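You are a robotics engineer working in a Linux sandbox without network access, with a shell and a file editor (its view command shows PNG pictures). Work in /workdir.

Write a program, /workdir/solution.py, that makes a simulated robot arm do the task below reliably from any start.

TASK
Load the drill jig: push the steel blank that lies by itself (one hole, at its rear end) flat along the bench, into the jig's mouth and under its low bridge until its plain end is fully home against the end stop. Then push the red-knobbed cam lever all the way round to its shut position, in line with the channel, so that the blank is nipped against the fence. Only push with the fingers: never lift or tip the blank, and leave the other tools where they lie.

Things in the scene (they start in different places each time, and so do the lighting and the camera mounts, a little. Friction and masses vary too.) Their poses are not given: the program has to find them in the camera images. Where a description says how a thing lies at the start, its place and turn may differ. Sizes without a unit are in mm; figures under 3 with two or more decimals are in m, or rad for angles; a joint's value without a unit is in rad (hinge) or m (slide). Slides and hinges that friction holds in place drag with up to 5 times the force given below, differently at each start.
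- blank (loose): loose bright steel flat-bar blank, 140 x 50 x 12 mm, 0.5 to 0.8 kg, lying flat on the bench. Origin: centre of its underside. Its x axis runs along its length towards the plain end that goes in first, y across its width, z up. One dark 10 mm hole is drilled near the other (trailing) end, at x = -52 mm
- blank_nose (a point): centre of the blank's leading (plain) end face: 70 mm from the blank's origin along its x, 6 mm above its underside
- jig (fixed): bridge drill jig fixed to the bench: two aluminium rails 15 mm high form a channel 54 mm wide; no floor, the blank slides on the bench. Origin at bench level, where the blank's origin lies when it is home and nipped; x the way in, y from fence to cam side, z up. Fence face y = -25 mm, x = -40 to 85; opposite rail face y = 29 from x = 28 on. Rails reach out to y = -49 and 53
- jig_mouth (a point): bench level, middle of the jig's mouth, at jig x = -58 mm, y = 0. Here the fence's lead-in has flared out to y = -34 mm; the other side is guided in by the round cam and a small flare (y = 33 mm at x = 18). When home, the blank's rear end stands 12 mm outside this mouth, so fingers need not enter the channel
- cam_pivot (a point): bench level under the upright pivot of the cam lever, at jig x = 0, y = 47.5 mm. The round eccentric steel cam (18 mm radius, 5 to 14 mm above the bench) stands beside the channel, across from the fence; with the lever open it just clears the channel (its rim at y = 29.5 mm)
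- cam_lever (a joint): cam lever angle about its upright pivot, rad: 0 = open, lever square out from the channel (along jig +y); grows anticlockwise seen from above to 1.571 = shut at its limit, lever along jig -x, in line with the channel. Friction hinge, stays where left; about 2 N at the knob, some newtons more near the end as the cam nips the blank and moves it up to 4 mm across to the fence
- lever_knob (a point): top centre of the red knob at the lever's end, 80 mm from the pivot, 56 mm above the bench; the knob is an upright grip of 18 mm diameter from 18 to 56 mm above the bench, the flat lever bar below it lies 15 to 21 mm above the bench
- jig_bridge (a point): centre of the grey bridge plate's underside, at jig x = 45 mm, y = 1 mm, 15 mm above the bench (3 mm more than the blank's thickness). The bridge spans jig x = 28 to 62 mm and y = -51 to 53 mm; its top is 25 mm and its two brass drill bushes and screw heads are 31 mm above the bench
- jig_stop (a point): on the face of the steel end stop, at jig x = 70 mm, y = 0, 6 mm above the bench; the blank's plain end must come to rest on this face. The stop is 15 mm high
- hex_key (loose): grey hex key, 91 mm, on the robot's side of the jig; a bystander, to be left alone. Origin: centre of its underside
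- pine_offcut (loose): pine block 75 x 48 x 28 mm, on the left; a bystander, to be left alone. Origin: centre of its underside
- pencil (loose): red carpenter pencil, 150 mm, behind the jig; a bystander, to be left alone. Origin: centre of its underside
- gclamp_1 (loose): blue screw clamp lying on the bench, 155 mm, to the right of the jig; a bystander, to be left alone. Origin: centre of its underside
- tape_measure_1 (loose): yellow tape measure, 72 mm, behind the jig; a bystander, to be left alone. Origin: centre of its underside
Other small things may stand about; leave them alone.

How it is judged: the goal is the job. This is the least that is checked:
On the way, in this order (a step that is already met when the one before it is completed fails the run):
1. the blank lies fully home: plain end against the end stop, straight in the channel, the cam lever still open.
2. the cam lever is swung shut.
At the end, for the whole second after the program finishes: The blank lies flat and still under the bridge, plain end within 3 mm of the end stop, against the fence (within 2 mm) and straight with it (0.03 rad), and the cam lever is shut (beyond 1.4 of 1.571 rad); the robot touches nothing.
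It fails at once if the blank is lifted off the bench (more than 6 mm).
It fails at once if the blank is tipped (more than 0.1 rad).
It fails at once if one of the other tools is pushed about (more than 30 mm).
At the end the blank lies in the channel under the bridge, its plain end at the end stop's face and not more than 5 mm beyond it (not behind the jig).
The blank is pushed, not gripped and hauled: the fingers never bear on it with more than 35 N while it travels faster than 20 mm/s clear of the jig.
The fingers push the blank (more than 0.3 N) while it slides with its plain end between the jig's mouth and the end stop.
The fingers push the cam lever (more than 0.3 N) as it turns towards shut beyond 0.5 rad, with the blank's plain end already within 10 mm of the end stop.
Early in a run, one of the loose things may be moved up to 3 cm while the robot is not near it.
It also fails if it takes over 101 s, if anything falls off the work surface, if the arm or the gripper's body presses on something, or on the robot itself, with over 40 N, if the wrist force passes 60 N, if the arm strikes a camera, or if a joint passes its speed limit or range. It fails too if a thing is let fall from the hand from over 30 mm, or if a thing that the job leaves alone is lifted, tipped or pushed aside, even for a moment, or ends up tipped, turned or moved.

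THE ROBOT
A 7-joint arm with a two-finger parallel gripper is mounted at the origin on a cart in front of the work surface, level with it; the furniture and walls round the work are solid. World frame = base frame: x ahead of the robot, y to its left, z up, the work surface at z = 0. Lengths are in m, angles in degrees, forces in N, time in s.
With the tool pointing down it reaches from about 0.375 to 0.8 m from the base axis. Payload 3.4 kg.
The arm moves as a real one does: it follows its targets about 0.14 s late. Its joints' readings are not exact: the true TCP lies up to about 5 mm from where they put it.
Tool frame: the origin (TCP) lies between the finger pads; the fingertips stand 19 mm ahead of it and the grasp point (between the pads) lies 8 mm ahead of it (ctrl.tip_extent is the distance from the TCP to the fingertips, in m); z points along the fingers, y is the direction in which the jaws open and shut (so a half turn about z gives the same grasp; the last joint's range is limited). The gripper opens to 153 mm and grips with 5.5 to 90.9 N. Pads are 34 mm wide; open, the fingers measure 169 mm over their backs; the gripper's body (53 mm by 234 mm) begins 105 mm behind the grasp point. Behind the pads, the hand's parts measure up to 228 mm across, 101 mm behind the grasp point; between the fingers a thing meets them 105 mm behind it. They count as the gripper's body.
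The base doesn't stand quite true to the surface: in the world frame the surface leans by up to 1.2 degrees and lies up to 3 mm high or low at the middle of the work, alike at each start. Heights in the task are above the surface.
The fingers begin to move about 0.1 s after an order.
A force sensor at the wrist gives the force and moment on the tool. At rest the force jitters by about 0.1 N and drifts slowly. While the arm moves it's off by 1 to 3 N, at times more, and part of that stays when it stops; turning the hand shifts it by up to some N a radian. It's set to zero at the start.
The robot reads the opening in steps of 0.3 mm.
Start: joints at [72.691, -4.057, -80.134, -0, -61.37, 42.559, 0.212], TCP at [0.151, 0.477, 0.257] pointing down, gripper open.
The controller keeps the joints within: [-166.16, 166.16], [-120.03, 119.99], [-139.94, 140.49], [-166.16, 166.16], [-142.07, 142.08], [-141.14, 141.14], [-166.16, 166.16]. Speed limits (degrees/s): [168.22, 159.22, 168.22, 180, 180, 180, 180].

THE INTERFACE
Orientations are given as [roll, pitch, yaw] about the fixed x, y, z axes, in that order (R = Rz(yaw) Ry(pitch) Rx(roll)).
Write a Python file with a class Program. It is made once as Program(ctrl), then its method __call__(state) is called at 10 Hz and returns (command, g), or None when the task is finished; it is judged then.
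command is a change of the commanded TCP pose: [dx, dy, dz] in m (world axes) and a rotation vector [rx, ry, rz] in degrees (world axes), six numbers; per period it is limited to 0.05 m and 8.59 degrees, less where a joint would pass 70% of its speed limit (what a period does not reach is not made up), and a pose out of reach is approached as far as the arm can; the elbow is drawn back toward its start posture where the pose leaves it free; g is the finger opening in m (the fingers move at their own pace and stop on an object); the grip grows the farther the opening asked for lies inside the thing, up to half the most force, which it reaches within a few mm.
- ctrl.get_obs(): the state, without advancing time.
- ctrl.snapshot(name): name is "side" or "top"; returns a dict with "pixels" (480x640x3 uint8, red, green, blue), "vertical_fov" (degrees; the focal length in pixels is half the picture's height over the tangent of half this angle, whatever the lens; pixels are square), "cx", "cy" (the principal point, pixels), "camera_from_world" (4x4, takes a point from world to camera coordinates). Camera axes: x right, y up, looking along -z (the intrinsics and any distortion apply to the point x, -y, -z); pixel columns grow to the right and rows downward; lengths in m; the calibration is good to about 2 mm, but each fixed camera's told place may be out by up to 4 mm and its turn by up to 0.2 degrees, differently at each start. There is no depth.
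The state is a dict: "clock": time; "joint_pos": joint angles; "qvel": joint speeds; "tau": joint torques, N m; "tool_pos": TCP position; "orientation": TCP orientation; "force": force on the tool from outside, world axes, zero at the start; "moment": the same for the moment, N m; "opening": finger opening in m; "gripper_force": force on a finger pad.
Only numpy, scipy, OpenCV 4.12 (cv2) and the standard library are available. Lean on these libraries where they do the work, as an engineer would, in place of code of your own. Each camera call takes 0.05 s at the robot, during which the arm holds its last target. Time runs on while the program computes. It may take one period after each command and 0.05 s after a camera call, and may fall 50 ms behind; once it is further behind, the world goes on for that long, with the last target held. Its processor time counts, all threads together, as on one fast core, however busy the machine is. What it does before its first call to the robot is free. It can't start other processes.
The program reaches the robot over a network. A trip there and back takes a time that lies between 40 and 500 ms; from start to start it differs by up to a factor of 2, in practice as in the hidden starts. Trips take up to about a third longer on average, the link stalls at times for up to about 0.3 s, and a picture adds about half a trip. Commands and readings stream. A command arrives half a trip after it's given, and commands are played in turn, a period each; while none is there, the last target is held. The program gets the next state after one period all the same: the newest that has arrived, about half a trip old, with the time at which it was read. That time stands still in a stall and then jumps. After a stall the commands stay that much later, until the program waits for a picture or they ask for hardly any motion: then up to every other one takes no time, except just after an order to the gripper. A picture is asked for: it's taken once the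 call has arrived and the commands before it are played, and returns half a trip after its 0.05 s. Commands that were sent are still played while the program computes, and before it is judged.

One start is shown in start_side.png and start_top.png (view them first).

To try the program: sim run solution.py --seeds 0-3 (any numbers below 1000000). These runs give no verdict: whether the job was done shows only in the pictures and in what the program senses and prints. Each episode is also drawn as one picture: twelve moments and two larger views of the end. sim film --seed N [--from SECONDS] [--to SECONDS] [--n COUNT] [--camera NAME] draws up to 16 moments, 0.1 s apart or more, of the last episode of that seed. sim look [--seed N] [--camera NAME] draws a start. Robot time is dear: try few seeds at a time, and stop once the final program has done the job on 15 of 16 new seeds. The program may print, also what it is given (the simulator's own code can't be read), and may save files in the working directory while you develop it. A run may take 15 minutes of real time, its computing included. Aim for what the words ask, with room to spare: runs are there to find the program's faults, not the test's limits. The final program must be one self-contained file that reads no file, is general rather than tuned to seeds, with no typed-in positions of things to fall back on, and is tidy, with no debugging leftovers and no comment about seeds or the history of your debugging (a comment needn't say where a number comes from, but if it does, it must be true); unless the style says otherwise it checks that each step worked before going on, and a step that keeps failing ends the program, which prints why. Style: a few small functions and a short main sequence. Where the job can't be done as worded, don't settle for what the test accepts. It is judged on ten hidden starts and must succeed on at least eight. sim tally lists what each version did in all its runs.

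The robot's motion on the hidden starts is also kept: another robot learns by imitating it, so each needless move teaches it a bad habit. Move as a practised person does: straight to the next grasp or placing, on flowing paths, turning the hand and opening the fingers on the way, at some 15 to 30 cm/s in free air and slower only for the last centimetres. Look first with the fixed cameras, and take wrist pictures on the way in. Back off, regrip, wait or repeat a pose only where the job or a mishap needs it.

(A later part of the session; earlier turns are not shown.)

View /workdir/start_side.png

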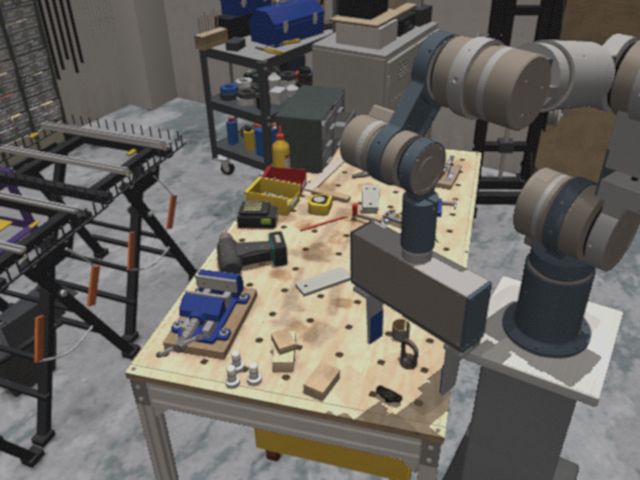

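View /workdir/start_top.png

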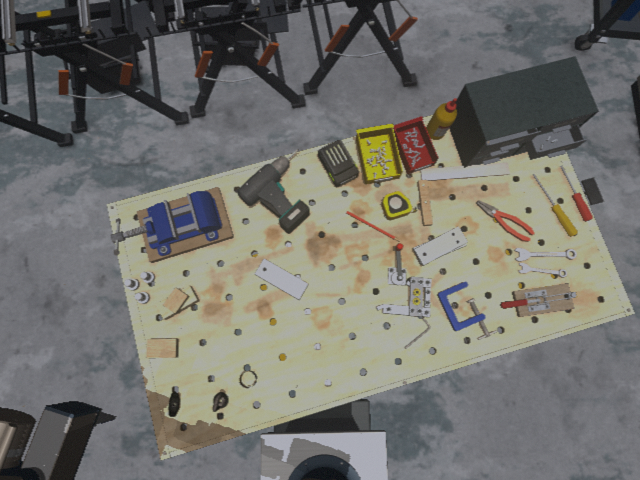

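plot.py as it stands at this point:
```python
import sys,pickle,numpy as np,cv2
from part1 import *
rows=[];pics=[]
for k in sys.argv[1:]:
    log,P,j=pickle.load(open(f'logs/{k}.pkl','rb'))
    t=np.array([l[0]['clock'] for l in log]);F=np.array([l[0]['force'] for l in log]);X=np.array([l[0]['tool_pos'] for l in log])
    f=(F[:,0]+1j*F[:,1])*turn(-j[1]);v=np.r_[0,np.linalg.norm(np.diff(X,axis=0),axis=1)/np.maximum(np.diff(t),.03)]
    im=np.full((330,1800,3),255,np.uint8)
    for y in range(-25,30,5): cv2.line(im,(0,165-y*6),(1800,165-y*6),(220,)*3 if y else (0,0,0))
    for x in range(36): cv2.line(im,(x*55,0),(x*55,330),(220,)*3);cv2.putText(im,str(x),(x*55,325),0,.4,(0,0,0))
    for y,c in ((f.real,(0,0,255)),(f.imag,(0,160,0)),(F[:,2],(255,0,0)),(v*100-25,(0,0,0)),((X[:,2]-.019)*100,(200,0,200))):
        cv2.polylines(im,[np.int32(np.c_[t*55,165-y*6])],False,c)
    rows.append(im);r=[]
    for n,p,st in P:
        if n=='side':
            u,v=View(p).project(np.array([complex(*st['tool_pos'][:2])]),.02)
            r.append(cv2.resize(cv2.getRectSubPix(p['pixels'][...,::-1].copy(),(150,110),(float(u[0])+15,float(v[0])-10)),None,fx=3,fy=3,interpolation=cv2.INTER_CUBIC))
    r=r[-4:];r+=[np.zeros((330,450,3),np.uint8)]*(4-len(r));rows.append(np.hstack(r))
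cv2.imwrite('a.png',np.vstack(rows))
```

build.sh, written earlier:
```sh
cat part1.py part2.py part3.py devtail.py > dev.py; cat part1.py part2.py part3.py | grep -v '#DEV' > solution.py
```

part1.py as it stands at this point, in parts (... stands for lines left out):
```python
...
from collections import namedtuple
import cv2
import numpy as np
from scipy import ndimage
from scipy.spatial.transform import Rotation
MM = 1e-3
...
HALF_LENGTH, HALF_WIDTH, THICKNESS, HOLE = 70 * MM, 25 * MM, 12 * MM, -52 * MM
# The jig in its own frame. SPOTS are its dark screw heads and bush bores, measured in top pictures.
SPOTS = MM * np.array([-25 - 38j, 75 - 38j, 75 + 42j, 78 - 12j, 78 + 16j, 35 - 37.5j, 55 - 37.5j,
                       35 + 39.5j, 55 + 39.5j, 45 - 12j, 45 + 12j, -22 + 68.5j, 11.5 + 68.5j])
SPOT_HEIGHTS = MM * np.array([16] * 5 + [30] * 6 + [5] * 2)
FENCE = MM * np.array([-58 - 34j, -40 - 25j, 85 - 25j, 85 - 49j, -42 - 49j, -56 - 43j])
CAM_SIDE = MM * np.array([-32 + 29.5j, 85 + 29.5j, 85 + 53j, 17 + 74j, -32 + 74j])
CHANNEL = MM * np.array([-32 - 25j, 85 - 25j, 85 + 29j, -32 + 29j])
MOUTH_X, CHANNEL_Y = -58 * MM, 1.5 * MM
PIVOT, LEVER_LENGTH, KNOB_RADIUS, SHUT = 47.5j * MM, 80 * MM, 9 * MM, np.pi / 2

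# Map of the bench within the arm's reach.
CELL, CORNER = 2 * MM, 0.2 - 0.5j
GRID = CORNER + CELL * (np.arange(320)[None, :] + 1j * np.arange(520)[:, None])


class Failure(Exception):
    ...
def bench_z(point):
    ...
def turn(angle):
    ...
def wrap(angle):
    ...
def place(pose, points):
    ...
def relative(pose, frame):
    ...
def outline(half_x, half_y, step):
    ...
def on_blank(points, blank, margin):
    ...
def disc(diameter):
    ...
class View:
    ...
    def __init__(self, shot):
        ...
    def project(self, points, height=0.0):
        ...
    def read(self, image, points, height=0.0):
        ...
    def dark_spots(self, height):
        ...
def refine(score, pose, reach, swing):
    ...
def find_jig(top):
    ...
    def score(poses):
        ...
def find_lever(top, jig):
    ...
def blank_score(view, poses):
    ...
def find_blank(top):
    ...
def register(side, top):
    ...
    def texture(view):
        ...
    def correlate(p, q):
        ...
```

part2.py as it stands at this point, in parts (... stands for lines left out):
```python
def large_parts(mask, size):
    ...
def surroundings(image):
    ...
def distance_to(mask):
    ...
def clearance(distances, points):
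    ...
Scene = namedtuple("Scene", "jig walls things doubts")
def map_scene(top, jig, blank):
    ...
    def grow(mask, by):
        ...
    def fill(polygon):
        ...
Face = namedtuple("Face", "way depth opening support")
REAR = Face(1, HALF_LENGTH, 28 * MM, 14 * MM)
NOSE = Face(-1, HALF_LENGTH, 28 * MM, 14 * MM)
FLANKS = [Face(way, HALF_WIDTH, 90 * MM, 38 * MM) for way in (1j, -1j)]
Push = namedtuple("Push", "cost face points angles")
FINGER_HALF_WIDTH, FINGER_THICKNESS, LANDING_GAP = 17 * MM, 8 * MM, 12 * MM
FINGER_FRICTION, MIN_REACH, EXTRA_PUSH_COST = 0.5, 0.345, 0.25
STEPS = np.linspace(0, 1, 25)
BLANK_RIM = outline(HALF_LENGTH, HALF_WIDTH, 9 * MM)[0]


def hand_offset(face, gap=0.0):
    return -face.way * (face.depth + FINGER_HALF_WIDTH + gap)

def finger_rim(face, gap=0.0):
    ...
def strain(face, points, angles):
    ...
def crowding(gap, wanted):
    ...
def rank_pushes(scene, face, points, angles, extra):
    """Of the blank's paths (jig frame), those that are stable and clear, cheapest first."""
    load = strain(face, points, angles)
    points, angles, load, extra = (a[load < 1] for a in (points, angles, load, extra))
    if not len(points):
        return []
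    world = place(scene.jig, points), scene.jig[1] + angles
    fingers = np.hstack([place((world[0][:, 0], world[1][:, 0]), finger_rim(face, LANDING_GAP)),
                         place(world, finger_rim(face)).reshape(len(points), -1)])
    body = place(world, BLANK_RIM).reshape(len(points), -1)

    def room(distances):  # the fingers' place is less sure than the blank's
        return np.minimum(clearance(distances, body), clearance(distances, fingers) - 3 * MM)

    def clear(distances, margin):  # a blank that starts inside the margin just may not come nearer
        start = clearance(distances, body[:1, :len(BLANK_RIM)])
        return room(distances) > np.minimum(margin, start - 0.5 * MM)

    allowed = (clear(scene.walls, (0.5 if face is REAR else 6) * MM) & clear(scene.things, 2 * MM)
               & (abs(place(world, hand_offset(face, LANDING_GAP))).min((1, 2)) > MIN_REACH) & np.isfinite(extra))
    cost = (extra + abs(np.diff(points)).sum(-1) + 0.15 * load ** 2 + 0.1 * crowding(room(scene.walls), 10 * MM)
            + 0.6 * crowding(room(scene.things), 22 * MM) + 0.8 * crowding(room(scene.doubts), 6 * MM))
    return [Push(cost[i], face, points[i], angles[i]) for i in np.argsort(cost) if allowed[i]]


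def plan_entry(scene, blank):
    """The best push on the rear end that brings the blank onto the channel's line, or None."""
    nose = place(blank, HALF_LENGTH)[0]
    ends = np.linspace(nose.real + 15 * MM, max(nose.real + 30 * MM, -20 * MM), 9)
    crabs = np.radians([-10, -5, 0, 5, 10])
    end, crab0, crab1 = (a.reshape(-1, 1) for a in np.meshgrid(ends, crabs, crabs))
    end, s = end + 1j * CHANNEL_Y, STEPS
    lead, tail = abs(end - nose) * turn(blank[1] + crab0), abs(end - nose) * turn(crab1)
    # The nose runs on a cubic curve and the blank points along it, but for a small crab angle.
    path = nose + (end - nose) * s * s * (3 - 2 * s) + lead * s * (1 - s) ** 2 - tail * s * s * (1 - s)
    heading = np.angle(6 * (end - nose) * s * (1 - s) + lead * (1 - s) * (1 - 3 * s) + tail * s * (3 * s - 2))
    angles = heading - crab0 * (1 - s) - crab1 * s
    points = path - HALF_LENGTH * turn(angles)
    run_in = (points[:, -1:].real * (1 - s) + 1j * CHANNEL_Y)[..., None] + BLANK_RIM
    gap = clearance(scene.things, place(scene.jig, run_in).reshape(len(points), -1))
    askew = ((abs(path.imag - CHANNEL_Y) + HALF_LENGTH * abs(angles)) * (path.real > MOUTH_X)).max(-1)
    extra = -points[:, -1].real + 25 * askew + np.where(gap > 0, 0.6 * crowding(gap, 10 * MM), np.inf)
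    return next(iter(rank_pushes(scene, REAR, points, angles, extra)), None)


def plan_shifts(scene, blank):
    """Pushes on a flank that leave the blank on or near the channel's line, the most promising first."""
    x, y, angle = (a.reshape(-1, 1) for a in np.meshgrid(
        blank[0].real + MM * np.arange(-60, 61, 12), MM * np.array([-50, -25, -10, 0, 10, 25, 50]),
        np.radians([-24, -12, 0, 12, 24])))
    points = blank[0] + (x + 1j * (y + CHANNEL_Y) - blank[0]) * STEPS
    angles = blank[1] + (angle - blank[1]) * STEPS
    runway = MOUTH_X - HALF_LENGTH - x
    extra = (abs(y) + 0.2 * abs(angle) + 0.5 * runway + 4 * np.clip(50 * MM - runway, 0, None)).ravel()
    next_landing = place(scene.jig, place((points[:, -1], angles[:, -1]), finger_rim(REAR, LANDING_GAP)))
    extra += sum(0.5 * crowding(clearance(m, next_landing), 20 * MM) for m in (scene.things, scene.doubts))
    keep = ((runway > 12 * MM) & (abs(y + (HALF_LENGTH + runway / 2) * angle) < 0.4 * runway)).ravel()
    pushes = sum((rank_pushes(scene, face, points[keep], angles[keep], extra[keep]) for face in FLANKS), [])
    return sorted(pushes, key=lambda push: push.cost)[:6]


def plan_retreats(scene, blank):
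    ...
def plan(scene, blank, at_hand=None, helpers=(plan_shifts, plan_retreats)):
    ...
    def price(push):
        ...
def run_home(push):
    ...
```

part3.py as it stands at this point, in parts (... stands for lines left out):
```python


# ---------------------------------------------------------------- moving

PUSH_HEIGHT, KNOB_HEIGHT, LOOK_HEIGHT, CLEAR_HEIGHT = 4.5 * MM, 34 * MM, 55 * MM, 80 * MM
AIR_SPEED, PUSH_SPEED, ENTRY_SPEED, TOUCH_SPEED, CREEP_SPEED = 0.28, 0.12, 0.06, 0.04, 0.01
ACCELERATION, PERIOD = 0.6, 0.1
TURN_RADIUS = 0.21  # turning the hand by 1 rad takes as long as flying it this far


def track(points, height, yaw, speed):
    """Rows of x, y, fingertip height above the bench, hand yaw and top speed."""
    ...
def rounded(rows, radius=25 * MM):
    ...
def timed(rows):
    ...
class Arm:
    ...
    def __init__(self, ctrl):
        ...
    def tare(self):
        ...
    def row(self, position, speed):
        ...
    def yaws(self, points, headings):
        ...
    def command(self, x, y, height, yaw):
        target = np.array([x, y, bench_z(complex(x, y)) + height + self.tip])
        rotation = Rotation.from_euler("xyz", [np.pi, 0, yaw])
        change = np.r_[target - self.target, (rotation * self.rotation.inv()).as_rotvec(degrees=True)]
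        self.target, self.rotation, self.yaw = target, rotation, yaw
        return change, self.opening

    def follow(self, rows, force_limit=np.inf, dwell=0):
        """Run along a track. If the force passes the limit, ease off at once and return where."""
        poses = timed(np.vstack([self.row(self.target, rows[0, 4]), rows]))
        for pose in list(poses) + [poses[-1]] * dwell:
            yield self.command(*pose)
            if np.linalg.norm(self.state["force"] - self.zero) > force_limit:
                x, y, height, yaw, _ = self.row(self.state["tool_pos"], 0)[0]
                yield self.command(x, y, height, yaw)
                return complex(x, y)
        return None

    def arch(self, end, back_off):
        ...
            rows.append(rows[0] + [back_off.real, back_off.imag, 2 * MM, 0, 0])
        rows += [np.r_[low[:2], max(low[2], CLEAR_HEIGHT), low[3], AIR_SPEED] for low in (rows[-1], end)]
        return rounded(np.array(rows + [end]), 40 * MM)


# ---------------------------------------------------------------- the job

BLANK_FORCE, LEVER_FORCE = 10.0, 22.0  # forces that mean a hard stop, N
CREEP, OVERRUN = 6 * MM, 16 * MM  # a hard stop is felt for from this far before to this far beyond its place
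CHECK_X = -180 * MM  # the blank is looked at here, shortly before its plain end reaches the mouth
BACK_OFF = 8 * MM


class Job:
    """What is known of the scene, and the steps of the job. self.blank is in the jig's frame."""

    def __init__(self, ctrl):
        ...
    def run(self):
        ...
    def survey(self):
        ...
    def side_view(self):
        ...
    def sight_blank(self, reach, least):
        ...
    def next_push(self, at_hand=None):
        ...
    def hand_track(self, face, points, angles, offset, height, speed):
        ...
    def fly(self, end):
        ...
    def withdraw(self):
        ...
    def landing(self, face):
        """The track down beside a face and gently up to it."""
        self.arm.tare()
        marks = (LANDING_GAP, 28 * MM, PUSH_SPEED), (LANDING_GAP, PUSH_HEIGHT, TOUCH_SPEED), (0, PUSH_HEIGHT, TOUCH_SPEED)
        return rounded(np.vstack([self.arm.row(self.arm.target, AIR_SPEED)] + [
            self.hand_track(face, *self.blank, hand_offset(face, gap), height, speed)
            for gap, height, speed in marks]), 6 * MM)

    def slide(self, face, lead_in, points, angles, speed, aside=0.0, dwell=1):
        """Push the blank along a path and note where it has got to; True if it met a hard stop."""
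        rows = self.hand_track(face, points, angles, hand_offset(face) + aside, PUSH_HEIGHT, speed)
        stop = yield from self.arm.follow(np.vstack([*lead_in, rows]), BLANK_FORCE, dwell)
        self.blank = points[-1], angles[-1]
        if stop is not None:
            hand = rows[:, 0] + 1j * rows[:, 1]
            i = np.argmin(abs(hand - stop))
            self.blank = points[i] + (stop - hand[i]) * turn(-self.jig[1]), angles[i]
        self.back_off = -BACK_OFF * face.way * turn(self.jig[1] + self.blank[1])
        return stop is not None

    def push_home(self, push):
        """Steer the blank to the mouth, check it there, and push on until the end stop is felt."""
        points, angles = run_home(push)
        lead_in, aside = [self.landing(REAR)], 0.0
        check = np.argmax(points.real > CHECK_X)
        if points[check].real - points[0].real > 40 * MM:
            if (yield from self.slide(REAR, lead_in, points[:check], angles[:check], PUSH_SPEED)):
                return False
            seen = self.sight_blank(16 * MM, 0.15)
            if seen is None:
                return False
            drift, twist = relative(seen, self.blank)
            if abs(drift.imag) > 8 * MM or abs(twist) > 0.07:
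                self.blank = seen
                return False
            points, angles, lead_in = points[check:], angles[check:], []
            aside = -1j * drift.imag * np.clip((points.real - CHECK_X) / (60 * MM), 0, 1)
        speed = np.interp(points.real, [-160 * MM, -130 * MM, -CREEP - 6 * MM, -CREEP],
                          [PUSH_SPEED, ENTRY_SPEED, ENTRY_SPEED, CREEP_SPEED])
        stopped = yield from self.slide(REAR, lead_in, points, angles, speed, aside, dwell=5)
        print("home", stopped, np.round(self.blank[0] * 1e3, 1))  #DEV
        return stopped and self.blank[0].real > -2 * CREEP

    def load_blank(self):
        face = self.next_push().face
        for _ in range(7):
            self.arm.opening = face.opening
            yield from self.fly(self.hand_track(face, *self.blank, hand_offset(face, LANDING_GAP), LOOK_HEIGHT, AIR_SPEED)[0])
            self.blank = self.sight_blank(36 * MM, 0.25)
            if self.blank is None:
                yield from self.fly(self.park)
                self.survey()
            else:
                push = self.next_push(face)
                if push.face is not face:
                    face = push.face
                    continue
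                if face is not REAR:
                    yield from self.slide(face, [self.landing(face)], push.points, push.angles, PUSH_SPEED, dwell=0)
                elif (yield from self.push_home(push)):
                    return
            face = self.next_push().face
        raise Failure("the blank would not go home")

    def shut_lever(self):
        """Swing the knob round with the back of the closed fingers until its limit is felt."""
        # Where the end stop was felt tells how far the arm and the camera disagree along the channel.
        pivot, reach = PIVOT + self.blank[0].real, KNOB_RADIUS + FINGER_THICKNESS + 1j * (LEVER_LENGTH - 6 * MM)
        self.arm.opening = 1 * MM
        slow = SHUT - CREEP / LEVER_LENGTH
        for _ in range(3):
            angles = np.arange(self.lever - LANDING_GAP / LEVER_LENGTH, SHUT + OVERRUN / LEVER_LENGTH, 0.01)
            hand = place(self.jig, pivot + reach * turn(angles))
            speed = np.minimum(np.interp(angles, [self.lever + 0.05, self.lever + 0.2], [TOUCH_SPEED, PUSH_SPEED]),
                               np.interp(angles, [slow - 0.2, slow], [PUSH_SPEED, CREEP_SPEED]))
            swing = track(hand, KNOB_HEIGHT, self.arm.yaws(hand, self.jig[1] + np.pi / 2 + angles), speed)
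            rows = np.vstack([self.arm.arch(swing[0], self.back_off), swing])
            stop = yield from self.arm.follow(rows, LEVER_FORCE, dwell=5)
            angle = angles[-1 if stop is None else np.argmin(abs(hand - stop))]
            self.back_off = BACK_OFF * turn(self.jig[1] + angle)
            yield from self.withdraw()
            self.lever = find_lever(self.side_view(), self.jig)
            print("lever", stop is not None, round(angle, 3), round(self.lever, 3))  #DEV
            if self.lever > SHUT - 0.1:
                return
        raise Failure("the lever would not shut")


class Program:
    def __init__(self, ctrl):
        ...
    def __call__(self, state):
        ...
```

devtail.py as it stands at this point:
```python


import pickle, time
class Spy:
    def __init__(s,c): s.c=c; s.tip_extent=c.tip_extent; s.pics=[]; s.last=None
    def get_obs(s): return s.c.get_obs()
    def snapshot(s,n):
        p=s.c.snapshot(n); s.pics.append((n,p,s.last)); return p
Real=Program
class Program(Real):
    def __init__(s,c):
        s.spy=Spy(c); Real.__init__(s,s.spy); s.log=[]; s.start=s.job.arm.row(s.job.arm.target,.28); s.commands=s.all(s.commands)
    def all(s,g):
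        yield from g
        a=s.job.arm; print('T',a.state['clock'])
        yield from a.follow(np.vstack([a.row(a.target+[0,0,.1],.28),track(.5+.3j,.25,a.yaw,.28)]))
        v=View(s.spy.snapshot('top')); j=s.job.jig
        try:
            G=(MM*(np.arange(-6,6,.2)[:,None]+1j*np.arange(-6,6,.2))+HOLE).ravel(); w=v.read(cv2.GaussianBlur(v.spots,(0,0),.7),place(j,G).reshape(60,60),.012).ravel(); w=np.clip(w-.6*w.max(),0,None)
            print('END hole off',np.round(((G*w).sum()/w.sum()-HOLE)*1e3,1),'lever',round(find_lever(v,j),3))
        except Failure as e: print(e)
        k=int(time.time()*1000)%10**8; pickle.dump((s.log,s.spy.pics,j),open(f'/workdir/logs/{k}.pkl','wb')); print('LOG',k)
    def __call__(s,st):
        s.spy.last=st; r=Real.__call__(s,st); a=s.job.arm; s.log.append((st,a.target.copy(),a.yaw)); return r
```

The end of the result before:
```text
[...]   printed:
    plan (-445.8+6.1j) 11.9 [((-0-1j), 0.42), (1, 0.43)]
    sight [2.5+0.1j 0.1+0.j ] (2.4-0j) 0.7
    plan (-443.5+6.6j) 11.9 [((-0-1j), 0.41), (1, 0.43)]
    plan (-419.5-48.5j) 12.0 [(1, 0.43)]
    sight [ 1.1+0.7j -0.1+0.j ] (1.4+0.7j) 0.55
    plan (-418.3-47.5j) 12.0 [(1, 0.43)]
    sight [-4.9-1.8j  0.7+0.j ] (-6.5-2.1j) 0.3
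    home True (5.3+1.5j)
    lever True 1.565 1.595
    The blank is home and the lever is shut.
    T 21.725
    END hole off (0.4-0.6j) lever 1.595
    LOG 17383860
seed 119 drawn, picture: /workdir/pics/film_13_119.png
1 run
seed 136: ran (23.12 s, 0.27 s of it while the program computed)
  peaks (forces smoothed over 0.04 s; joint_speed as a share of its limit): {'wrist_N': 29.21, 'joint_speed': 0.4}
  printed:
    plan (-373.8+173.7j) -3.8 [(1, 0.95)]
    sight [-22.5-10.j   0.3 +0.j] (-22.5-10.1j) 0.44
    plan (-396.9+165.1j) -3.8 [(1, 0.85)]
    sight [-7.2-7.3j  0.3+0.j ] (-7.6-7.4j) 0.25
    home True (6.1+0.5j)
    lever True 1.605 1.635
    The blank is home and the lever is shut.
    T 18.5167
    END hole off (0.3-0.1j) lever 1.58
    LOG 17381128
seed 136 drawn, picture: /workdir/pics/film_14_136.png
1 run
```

```bash
cd /workdir; sim film --seed 103 --from 3.5 --to 6.5 --n 12 --camera side; python3 plot.py 17379487 17383860 17381128
```

View /workdir/pics/film_16_103.png

View /workdir/a.png

```text
picture: /workdir/pics/part_0_103.png
```

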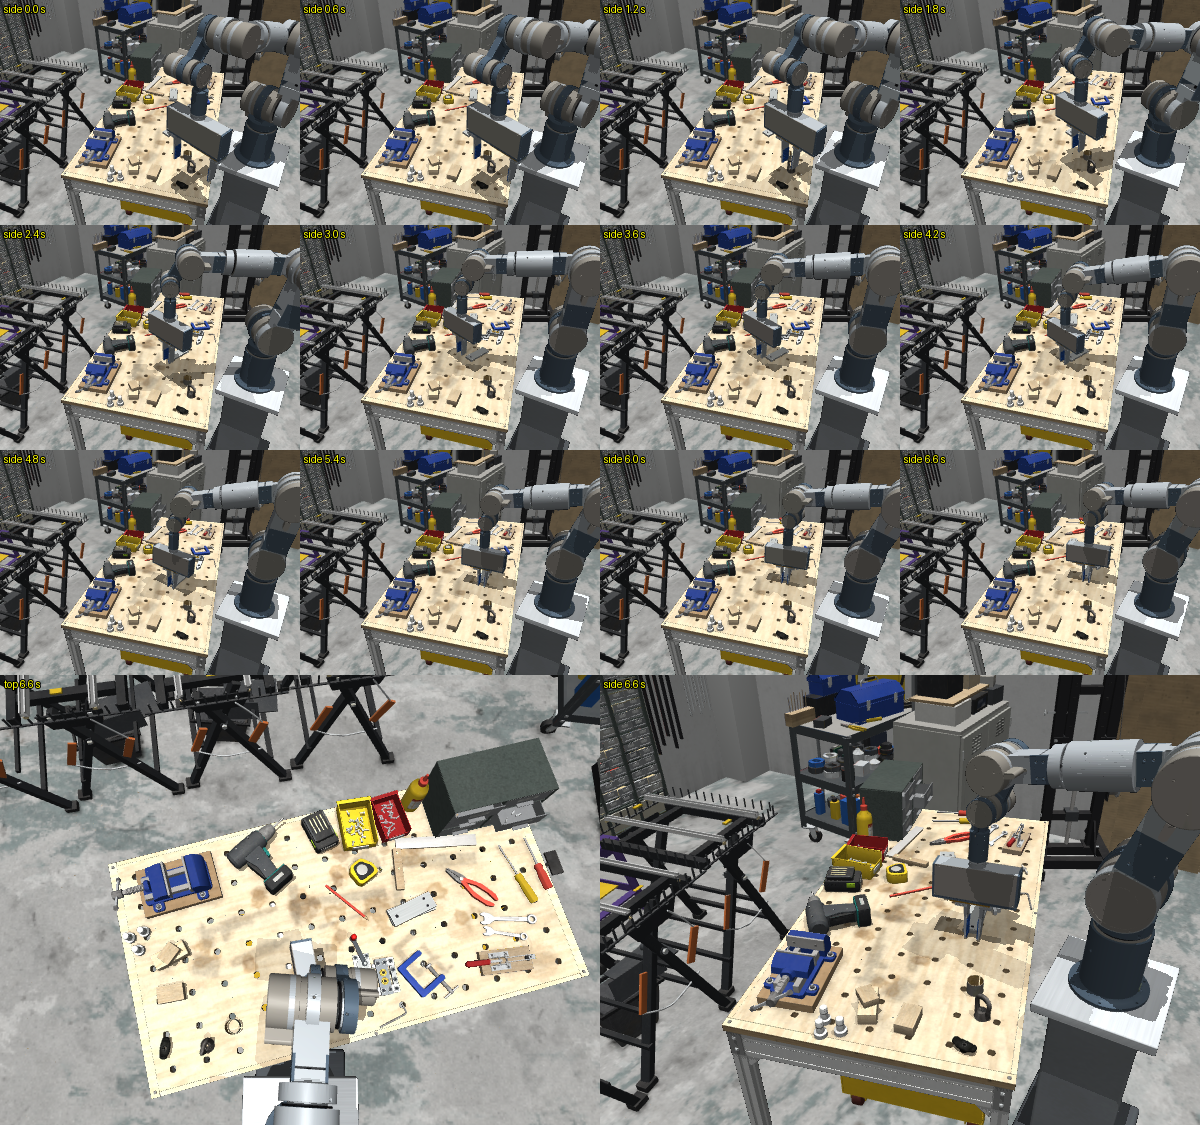

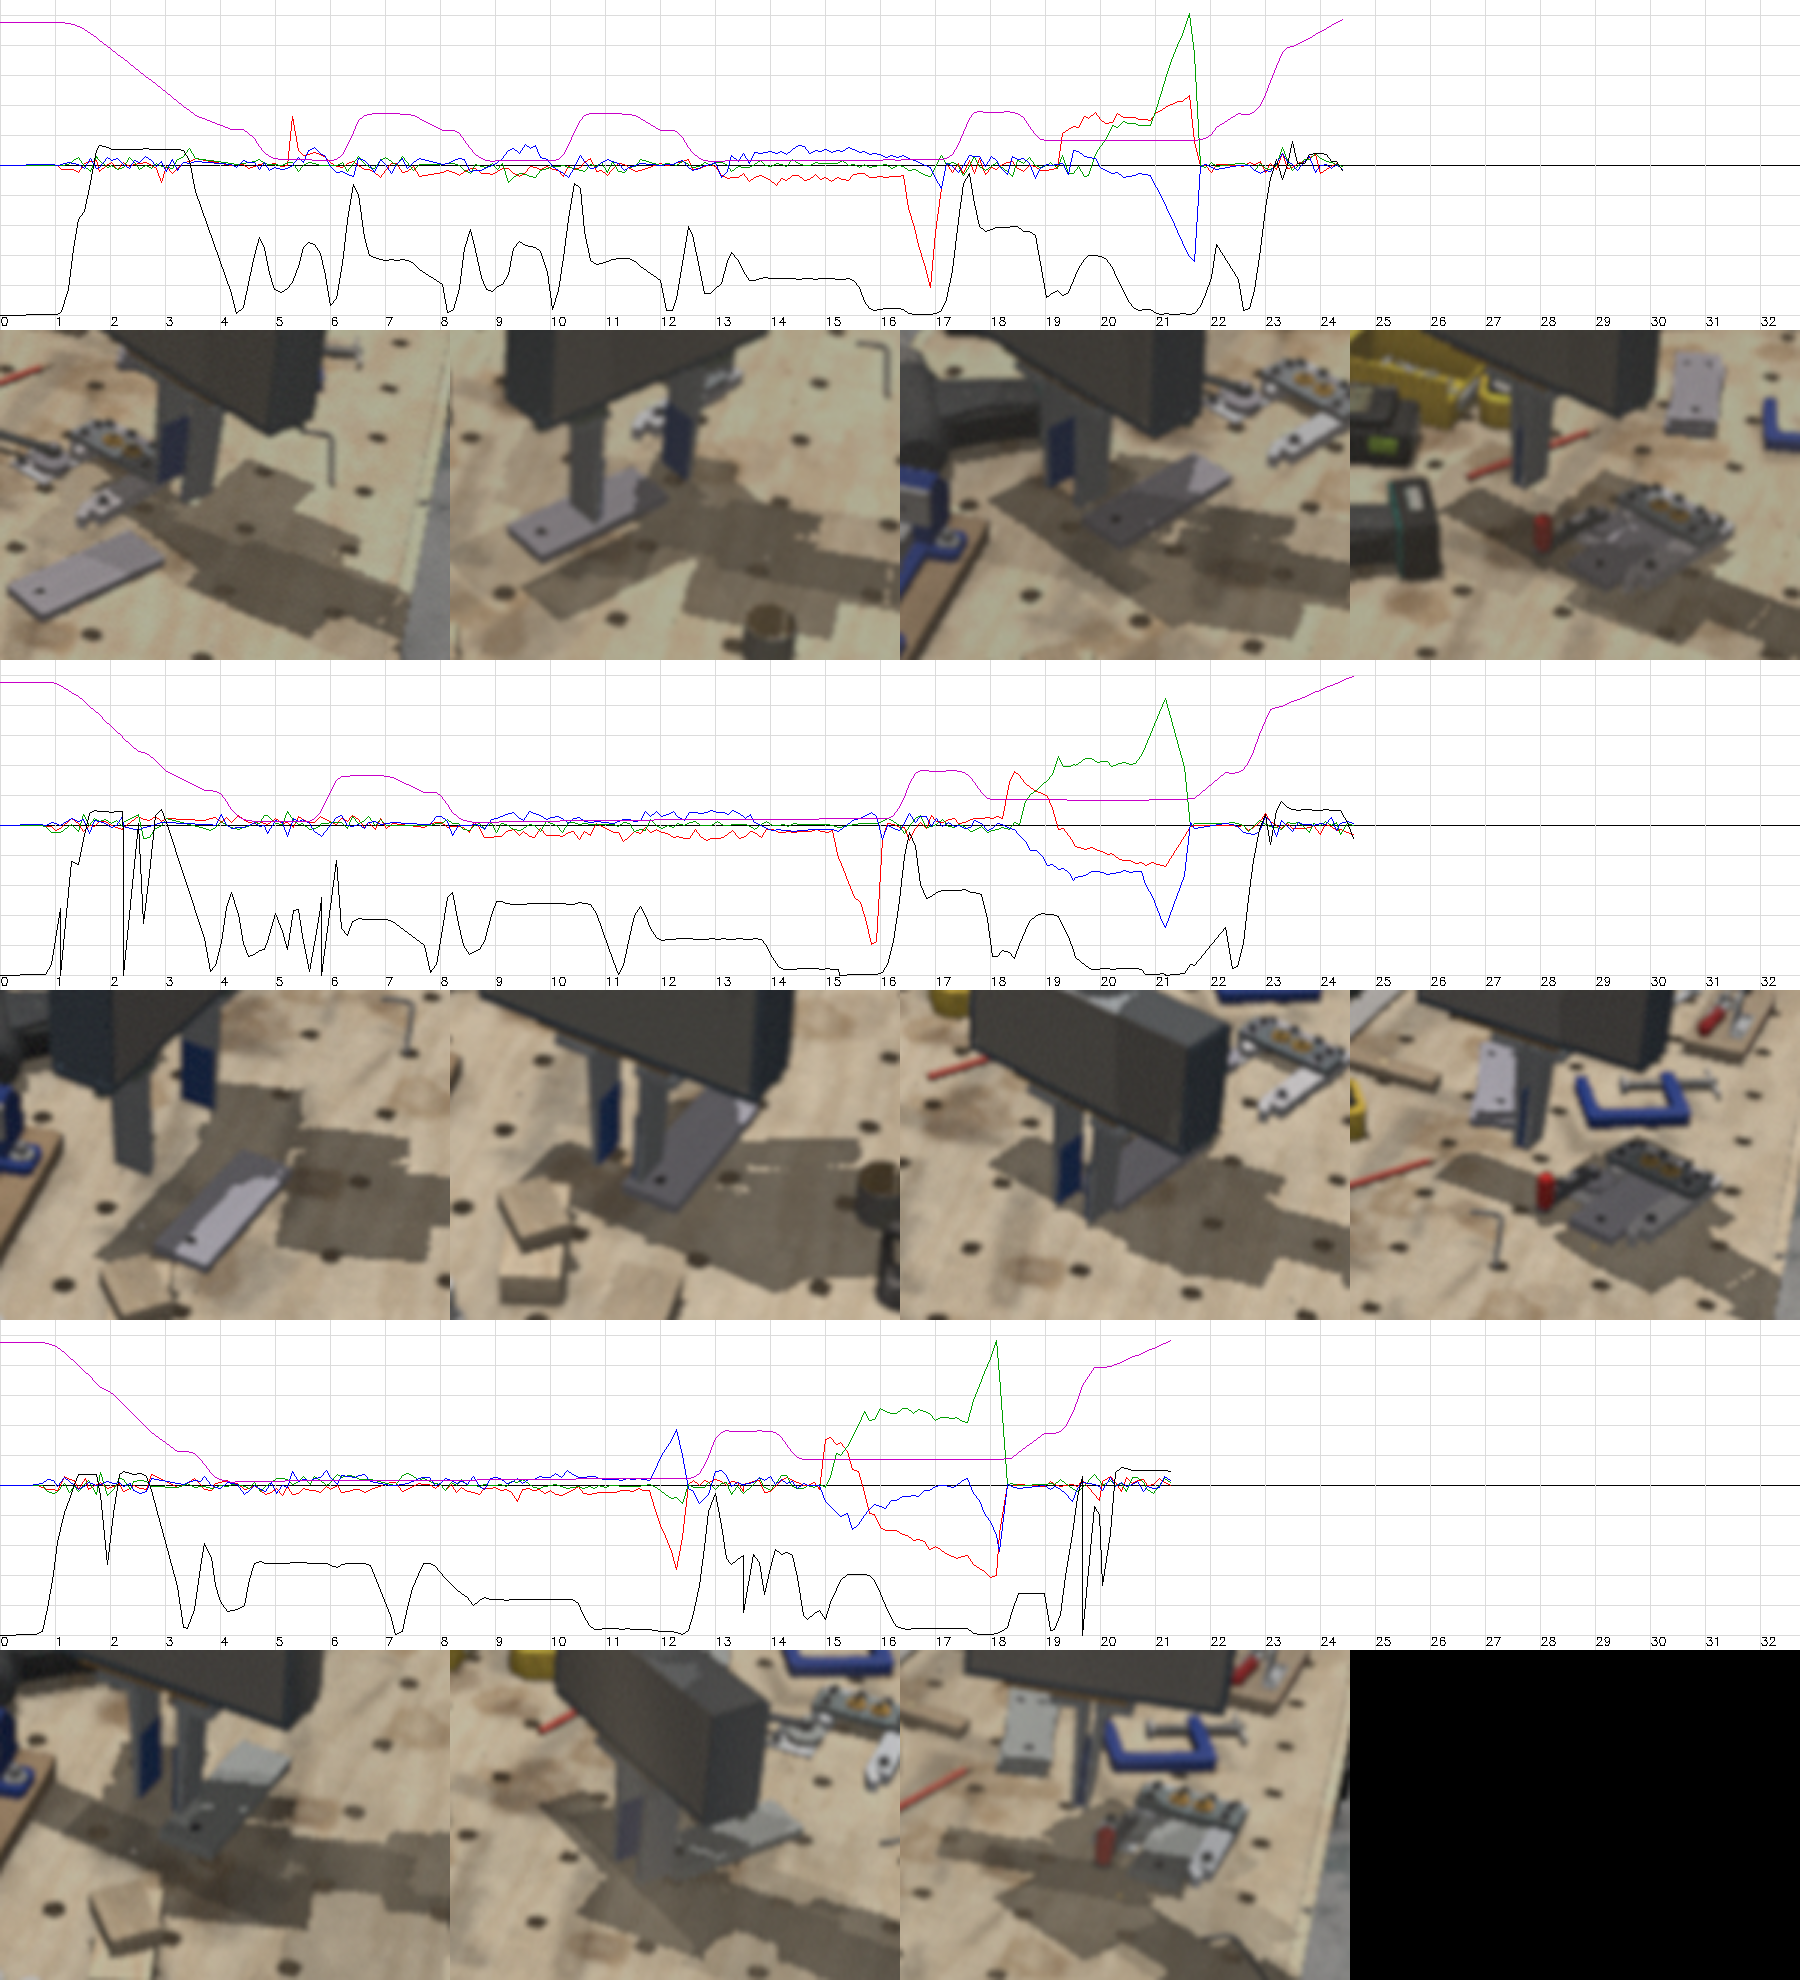

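```bash
cd /workdir; python3 - <<'E'
s=open('part1.py').read()
s=s.replace("MOUTH_X, CHANNEL_Y = -58 * MM, 1.5 * MM\n","MOUTH_X = -58 * MM\nCHANNEL_Y = 0.5 * MM  # the blank runs in near the fence, whose lead-in is the more forgiving side\n")
open('part1.py','w').write(s)
s=open('part2.py').read()
s=s.replace("(0.5 if face is REAR else 6)","(-0.5 if face is REAR else 6)")
s=s.replace("0.15 * load ** 2 + 0.1","0.2 * load ** 3 + 0.1")
a=s.index("    askew =");b=s.index("    return next(iter")
s=s[:a]+'''    # Turning makes the blank drift, so it should be over by the last look, and all over by the mouth.
    askew = abs(path.imag - CHANNEL_Y) + HALF_LENGTH * abs(angles)
    late = sum(weight * (np.clip(askew - slack, 0, None) * (path.real > x)).max(-1) for x, slack, weight in (
        (LOOK_NOSE_X[0], 0, 1), (LOOK_NOSE_X[1], 12 * MM, 25), (MOUTH_X, 2 * MM, 25)))
    extra = -points[:, -1].real + late + np.where(gap > 0, 0.6 * crowding(gap, 10 * MM), np.inf)
'''+s[b:]
s=s.replace("STEPS = np.l","LOOK_NOSE_X = -125 * MM, -85 * MM  # the last look at the blank is taken with its plain end in this range\nSTEPS = np.l")
s=s.replace("4 * np.clip(50 * MM - runway, 0, None)","4 * np.clip(55 * MM - runway, 0, None)")
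open('part2.py','w').write(s)
s=open('part3.py').read()
s=s.replace("AIR_SPEED, PUSH_SPEED, ENTRY_SPEED, TOUCH_SPEED, CREEP_SPEED = 0.28, 0.12, 0.06, 0.04, 0.01","AIR_SPEED, PUSH_SPEED, CHANNEL_SPEED, TOUCH_SPEED, THROAT_SPEED, CREEP_SPEED = 0.28, 0.12, 0.06, 0.04, 0.025, 0.01")
s=s.replace('''force_limit=np.inf, dwell=0):
        """Run along a track. If the force passes the limit, ease off at once and return where."""''','''too_hard=None, dwell=0):
        """Run along a track. If the force gets too hard, ease off at once and return where."""''')
s=s.replace('''if np.linalg.norm(self.state["force"] - self.zero) > force_limit:''','''if too_hard and too_hard(self.state["force"] - self.zero):''')
s=s.replace("BLANK_FORCE, LEVER_FORCE = 10.0, 22.0  # forces that mean a hard stop, N","BLANK_FORCE, LEVER_FORCE, ANY_FORCE = 10.0, 19.0, 30.0  # forces that mean a hard stop, N")
s=s.replace("CREEP, OVERRUN = 6 * MM","CREEP, OVERRUN = 7 * MM")
s=s.replace("CHECK_X = -180 * MM  # the blank is looked at here, shortly before its plain end reaches the mouth\n","")
s=s.replace('''        rows = self.hand_track(face, points, angles, hand_offset(face) + aside, PUSH_HEIGHT, speed)
        stop = yield from self.arm.follow(np.vstack([*lead_in, rows]), BLANK_FORCE, dwell)
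''','''        if lead_in:
            speed = np.minimum(speed, np.interp(abs(points - points[0]), [6 * MM, 14 * MM], [TOUCH_SPEED, PUSH_SPEED]))
        rows = self.hand_track(face, points, angles, hand_offset(face) + aside, PUSH_HEIGHT, speed)
        stop = yield from self.arm.follow(np.vstack([*lead_in, rows]),
                                          lambda force: np.linalg.norm(force) > BLANK_FORCE, dwell)
''')
s=s.replace('''        check = np.argmax(points.real > CHECK_X)
        if points[check].real - points[0].real > 40 * MM:
''','''        nose_x = points.real + HALF_LENGTH * np.cos(angles)
        check = np.argmax(nose_x > np.clip(push.points[-1].real + HALF_LENGTH, *LOOK_NOSE_X))
        if check > 1 and (nose_x[check] - nose_x[0] > 60 * MM or np.ptp(angles) > 0.15):
''')
s=s.replace("PUSH_SPEED)):\n                return False\n            seen","PUSH_SPEED, dwell=2)):\n                return False\n            seen")
s=s.replace('''            points, angles, lead_in = points[check:], angles[check:], []
            aside = -1j * drift.imag * np.clip((points.real - CHECK_X) / (60 * MM), 0, 1)
        speed = np.interp(points.real, [-160 * MM, -130 * MM, -CREEP - 6 * MM, -CREEP],
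                          [PUSH_SPEED, ENTRY_SPEED, ENTRY_SPEED, CREEP_SPEED])
''','''            aside = -1j * drift.imag * np.interp(nose_x[check:], [nose_x[check - 1], -40 * MM], [0, 1])
            points, angles, lead_in = points[check:], angles[check:], []
        speed = np.interp(points.real, *zip(
            (-140 * MM, PUSH_SPEED), (-112 * MM, THROAT_SPEED), (-88 * MM, THROAT_SPEED), (-75 * MM, CHANNEL_SPEED),
            (-CREEP - 6 * MM, CHANNEL_SPEED), (-CREEP, CREEP_SPEED)))
''')
s=s.replace("aside=0.0, dwell=1):","aside=0.0, dwell=1):").replace("push.angles, PUSH_SPEED, dwell=0)","push.angles, PUSH_SPEED)")
s=s.replace("follow(rows, LEVER_FORCE, dwell=5)","follow(rows, at_limit, dwell=5)")
s=s.replace('''        # Where the end stop was felt''','''        def at_limit(force):
            against = (complex(*force[:2]) * turn(-self.jig[1])).imag
            return against > LEVER_FORCE or np.linalg.norm(force) > ANY_FORCE

        # Where the end stop was felt''')
open('part3.py','w').write(s)
s=open('devtail.py').read()
s=s.replace("s.log=[];","s.log=[]; s.k=int(time.time()*1000)%10**8; print('LOG',s.k); s.dumped=0;")
s=s.replace("k=int(time.time()*1000)%10**8; pickle.dump((s.log,s.spy.pics,j),open(f'/workdir/logs/{k}.pkl','wb')); print('LOG',k)","s.dump()\n    def dump(s): pickle.dump((s.log,s.spy.pics,s.job.jig),open(f'/workdir/logs/{s.k}.pkl','wb'))")
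s=s.replace("a.yaw)); return r","a.yaw))\n        if np.linalg.norm(st['force'])>9 and not s.dumped: s.dumped=1; s.dump()\n        return r")
open('devtail.py','w').write(s)
E
sh build.sh; python3 t3.py s | cut -c1-130; for s in 103 122 136 3; do sim run dev.py --seeds $s > o$s.txt & done; wait; cat o103.txt o122.txt o136.txt o3.txt
```

```text
0 ( -181.2,  -84.0,  -8.3) [(1j, 0.29, -111), (1, 0.0, -77)] 0.6 0.07 0.33
1 ( -321.0,   26.0, -26.6) [(1j, 0.07, -238), (1, 0.48, -125)] 0.78 0.06 0.18
2 ( -376.7,  -25.6, -17.2) [(1, 0.72, -54)] 0.38 0.06 0.02
3 ( -422.6,   12.0,  33.4) [(1, 0.8, -61)] 0.41 0.08 0.01
4 ( -106.3,  -92.0,  -7.9) [(-1, 0.0, -125), (1j, 0.3, -113), (1, 0.0, -78)] 1.0 0.07 0.58
5 ( -417.3,   73.7, -25.3) [((-0-1j), 0.12, -359), (1, 0.45, -143)] 0.85 0.07 0.25
6 ( -254.7,   41.1,  -7.6) [(1, 0.78, -57)] 0.38 0.06 0.02
7 ( -219.0,   48.4,  22.3) [((-0-1j), 0.6, -136), (1, 0.0, -96)] 0.62 0.06 0.12
100 ( -291.2,   52.8,  17.4) [] inf 0.07 1.04
101 ( -259.9,  -76.1,  10.8) [(1j, 0.38, -189), (1, 0.0, -155)] 0.64 0.07 0.24
102 ( -180.6,  -74.0,  12.4) [(1j, 0.32, -122), (1, 0.0, -107)] 0.61 0.07 0.20
103 ( -197.0,   67.5, -29.7) [((-0-1j), 0.57, -138), (1, 0.47, -59)] 0.73 0.07 0.16
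104 ( -315.6,  -32.0,  23.5) [(1, 0.52, -74)] 0.29 0.07 0.02
105 ( -261.3,  -37.6,  11.0) [(1, 0.44, -59)] 0.29 0.06 0.03
106 ( -284.6,   24.6,   9.0) [(1, 0.96, -65)] 0.49 0.06 0.02
107 ( -279.7,    0.1,   4.2) [(1, 0.44, -129)] 0.27 0.07 0.04
108 ( -293.5,   36.1,  32.2) [((-0-1j), 0.4, -199), (1, 0.31, -103)] 0.7 0.07 0.14
109 ( -385.3,  -63.8,  23.1) [(1, 0.34, -127)] 0.27 0.07 0.04
110 ( -365.7,   79.6,  27.3) [((-0-1j), 0.67, -271), (1, 0.0, -167)] 0.72 0.07 0.21
111 ( -301.8,   94.4,  -2.1) [] inf 0.06 1.43
112 ( -241.2, -102.1,   3.5) [(1j, 0.36, -159), (1, 0.0, -66)] 0.63 0.07 0.25
113 ( -353.1,  134.9,  -3.4) [((-0-1j), 0.3, -271), (1, 0.0, -167)] 0.71 0.07 0.30
114 ( -243.8,   58.4, -32.6) [(1, 0.59, -76)] 0.32 0.06 0.02
115 ( -154.4,  112.6, -21.2) [((-0-1j), 0.43, -108), (1, 0.0, -75)] 0.66 0.06 0.15
116 ( -226.9,   94.9,   1.3) [((-0-1j), 0.25, -144), (1, 0.0, -116)] 0.61 0.07 0.21
117 ( -300.1,  114.2, -23.0) [] inf 0.06 1.34
118 ( -204.0,   -1.8,  19.5) [((-0-1j), 0.63, -122), (1, 0.56, -53)] 0.74 0.06 0.12
119 ( -445.7,    6.4,  11.6) [((-0-1j), 0.41, -351), (1, 0.43, -179)] 0.82 0.06 0.26
120 ( -245.9,  119.6, -38.1) [(1, 1.0, -58)] 0.59 0.07 0.02
121 ( -329.0,  113.3, -20.0) [(1, 0.83, -77)] 0.41 0.06 0.02
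122 ( -326.4,  -38.8,  41.5) [(1, 0.96, -79)] 0.48 0.06 0.02
123 ( -182.7,   37.1,   2.2) [((-0-1j), 0.07, -112), (1, 0.0, -78)] 0.56 0.07 0.12
124 ( -212.7,   62.2,   5.4) [((-0-1j), 0.39, -130), (1, 0.0, -91)] 0.59 0.07 0.18
125 ( -340.3, -123.9,  40.5) [(1, 0.5, -83)] 0.31 0.07 0.03
126 ( -183.6,  111.6,   1.3) [((-0-1j), 0.05, -113), (1, 0.0, -78)] 0.61 0.07 0.17
127 ( -290.8,  181.1,  -4.4) [((-0-1j), 0.29, -208), (1, 0.0, -193)] 0.7 0.06 0.24
128 ( -150.9,   13.5,   6.6) [((-0-1j), 0.44, -80), (1, 0.0, -65)] 0.67 0.07 0.08
129 ( -304.2,  135.8, -29.9) [(1, 0.88, -72)] 0.44 0.07 0.02
130 ( -246.1,   10.3,  -7.2) [] inf 0.07 1.09
131 ( -301.1,  -40.6,  23.3) [(1, 0.47, -120)] 0.28 0.06 0.02
132 ( -158.7,  -68.3,  -8.2) [(1j, 0.29, -88), (1, 0.0, -66)] 0.67 0.06 0.15
133 ( -437.3,  -43.6,  44.3) [(1, 0.74, -64)] 0.38 0.07 0.02
134 ( -269.1,   65.8,   2.7) [((-0-1j), 0.37, -187), (1, 0.0, -153)] 0.62 0.07 0.24
135 ( -216.3,  182.0, -19.5) [((-0-1j), 0.42, -170), (1, 0.0, -87)] 0.91 0.06 0.95
136 ( -369.8,  172.3,  -3.9) [(1, 0.96, -53)] 0.73 0.06 0.32
137 ( -290.5,   73.4,   3.3) [((-0-1j), 0.33, -208), (1, 0.0, -193)] 0.64 0.07 0.24
138 ( -200.4,   67.7, -33.9) [(1, 0.94, -60)] 0.51 0.07 0.02
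139 ( -327.5,  101.1, -15.7) [(1, 0.85, -76)] 0.42 0.07 0.02
140 ( -296.6,  -93.8,  -8.6) [(1j, 0.25, -214), (1, 0.0, -199)] 0.65 0.06 0.24
141 ( -465.3,  -72.1,   9.6) [] inf 0.07 1.75
142 ( -296.5,  127.3, -32.7) [(1, 0.85, -70)] 0.43 0.07 0.02
143 ( -250.2,   82.6,  -7.1) [((-0-1j), 0.25, -180), (1, 0.0, -147)] 0.63 0.07 0.30
144 ( -275.1,   85.0, -16.1) [(1, 0.96, -63)] 0.51 0.07 0.02
145 ( -433.4,   73.7,  39.8) [] inf 0.07 0.87
146 ( -262.1,  -77.6,  23.6) [(1, 0.81, -60)] 0.4 0.06 0.02
147 ( -208.2,  168.3, -12.7) [((-0-1j), 0.45, -138), (1, 0.0, -97)] 0.69 0.07 0.21
seed 103: ran (28.91 s, 0.53 s of it while the program computed)
  peaks (forces smoothed over 0.04 s; joint_speed as a share of its limit): {'wrist_N': 37.49, 'joint_speed': 0.48}
  printed:
    LOG 17535419
    plan (-197+66.5j) -30.2 [(1, 0.98)]
    sight [15.1-8.3j  0. +0.j ] (15.1-8.3j) 0.41
    plan (-188.1+51.7j) -30.2 [(1, 0.94)]
    sight [-23.3+12.1j   2.7 +0.j ] (-24.2+13.7j) 0.28
    plan (-176.9+32j) -8.7 [((-0-1j), 0.33), (1, 0.0)]
    sight [18.6+0.4j -0.7+0.j ] (18.3+0.5j) 0.44
    plan (-158.8+29.8j) -8.7 [((-0-1j), 0.33), (1, 0.0)]
    plan (-158.8+0.5j) 0.0 [(1, 0.0)]
    sight [-1.6+1.2j  0. +0.j ] (-1.7+1.1j) 0.51
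    plan (-160.5+1.6j) 0.0 [(1, 0.43)]
    home True (10.2+0.7j)
    Stopped: the lever's knob is not to be seen
    T 24.6083
    END hole off (0.7-0.2j) lever 1.585
seed 103 drawn, picture: /workdir/pics/film_19_103.png
1 run
seed 122: ran (20.21 s, 0.1 s of it while the program computed)
  peaks (forces smoothed over 0.04 s; joint_speed as a share of its limit): {'wrist_N': 30.66, 'joint_speed': 0.39}
  printed:
    LOG 17536840
    plan (-321.3-40.2j) 41.8 [(1, 0.97)]
    sight [-0.1-0.4j -0.3+0.j ] (-0.1-0.4j) 0.58
    plan (-321.1-40.5j) 41.8 [(1, 0.97)]
    sight [ 0.9-1.2j -1.5+0.j ] (-0.2-1.1j) 0.26
    home True (-0.9+0.4j)
    lever True 1.505 1.605
    The blank is home and the lever is shut.
    T 16.175
    END hole off (0.4-0.7j) lever 1.59
seed 122 drawn, picture: /workdir/pics/film_18_122.png
1 run
seed 136: ran (24.77 s, 0.27 s of it while the program computed)
  peaks (forces smoothed over 0.04 s; joint_speed as a share of its limit): {'wrist_N': 34.62, 'joint_speed': 0.4}
  printed:
    LOG 17535439
    plan (-373.8+173.7j) -3.8 [(1, 0.95)]
    sight [-22.5-10.j   0.3 +0.j] (-22.5-10.1j) 0.44
    plan (-396.9+165.1j) -3.8 [(1, 0.99)]
    sight [-14.2-1.2j   1.3+0.j ] (-14.2-1.1j) 0.25
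    home True (6.6+0.9j)
    lever True 1.615 1.64
    The blank is home and the lever is shut.
    T 20.1833
    END hole off (0.2-0.1j) lever 1.58
seed 136 drawn, picture: /workdir/pics/film_17_136.png
1 run
seed 3: ran (22.32 s, 0.41 s of it while the program computed)
  peaks (forces smoothed over 0.04 s; joint_speed as a share of its limit): {'wrist_N': 36.32, 'joint_speed': 0.49}
  printed:
    LOG 17535454
    plan (-321+26j) -26.7 [(1j, 0.07), (1, 0.48)]
    sight [-0.3+20.6j -0.3 +0.j ] (0.2+20.5j) 0.51
    plan (-311.6+44.3j) -26.7 [(1, 0.51)]
    sight [-1.5+1.2j  0.9+0.j ] (-1.6+0.9j) 0.54
    plan (-312.6+45.8j) -26.7 [(1, 0.51)]
    sight [2.6-1.j 1.3+0.j] (2.3-1.2j) 0.26
    home True (-1.8+0.6j)
    lever True 1.56 1.62
    The blank is home and the lever is shut.
    T 18.3333
    END hole off (1.1-0.2j) lever 1.59
seed 3 drawn, picture: /workdir/pics/film_20_3.png
1 run
```

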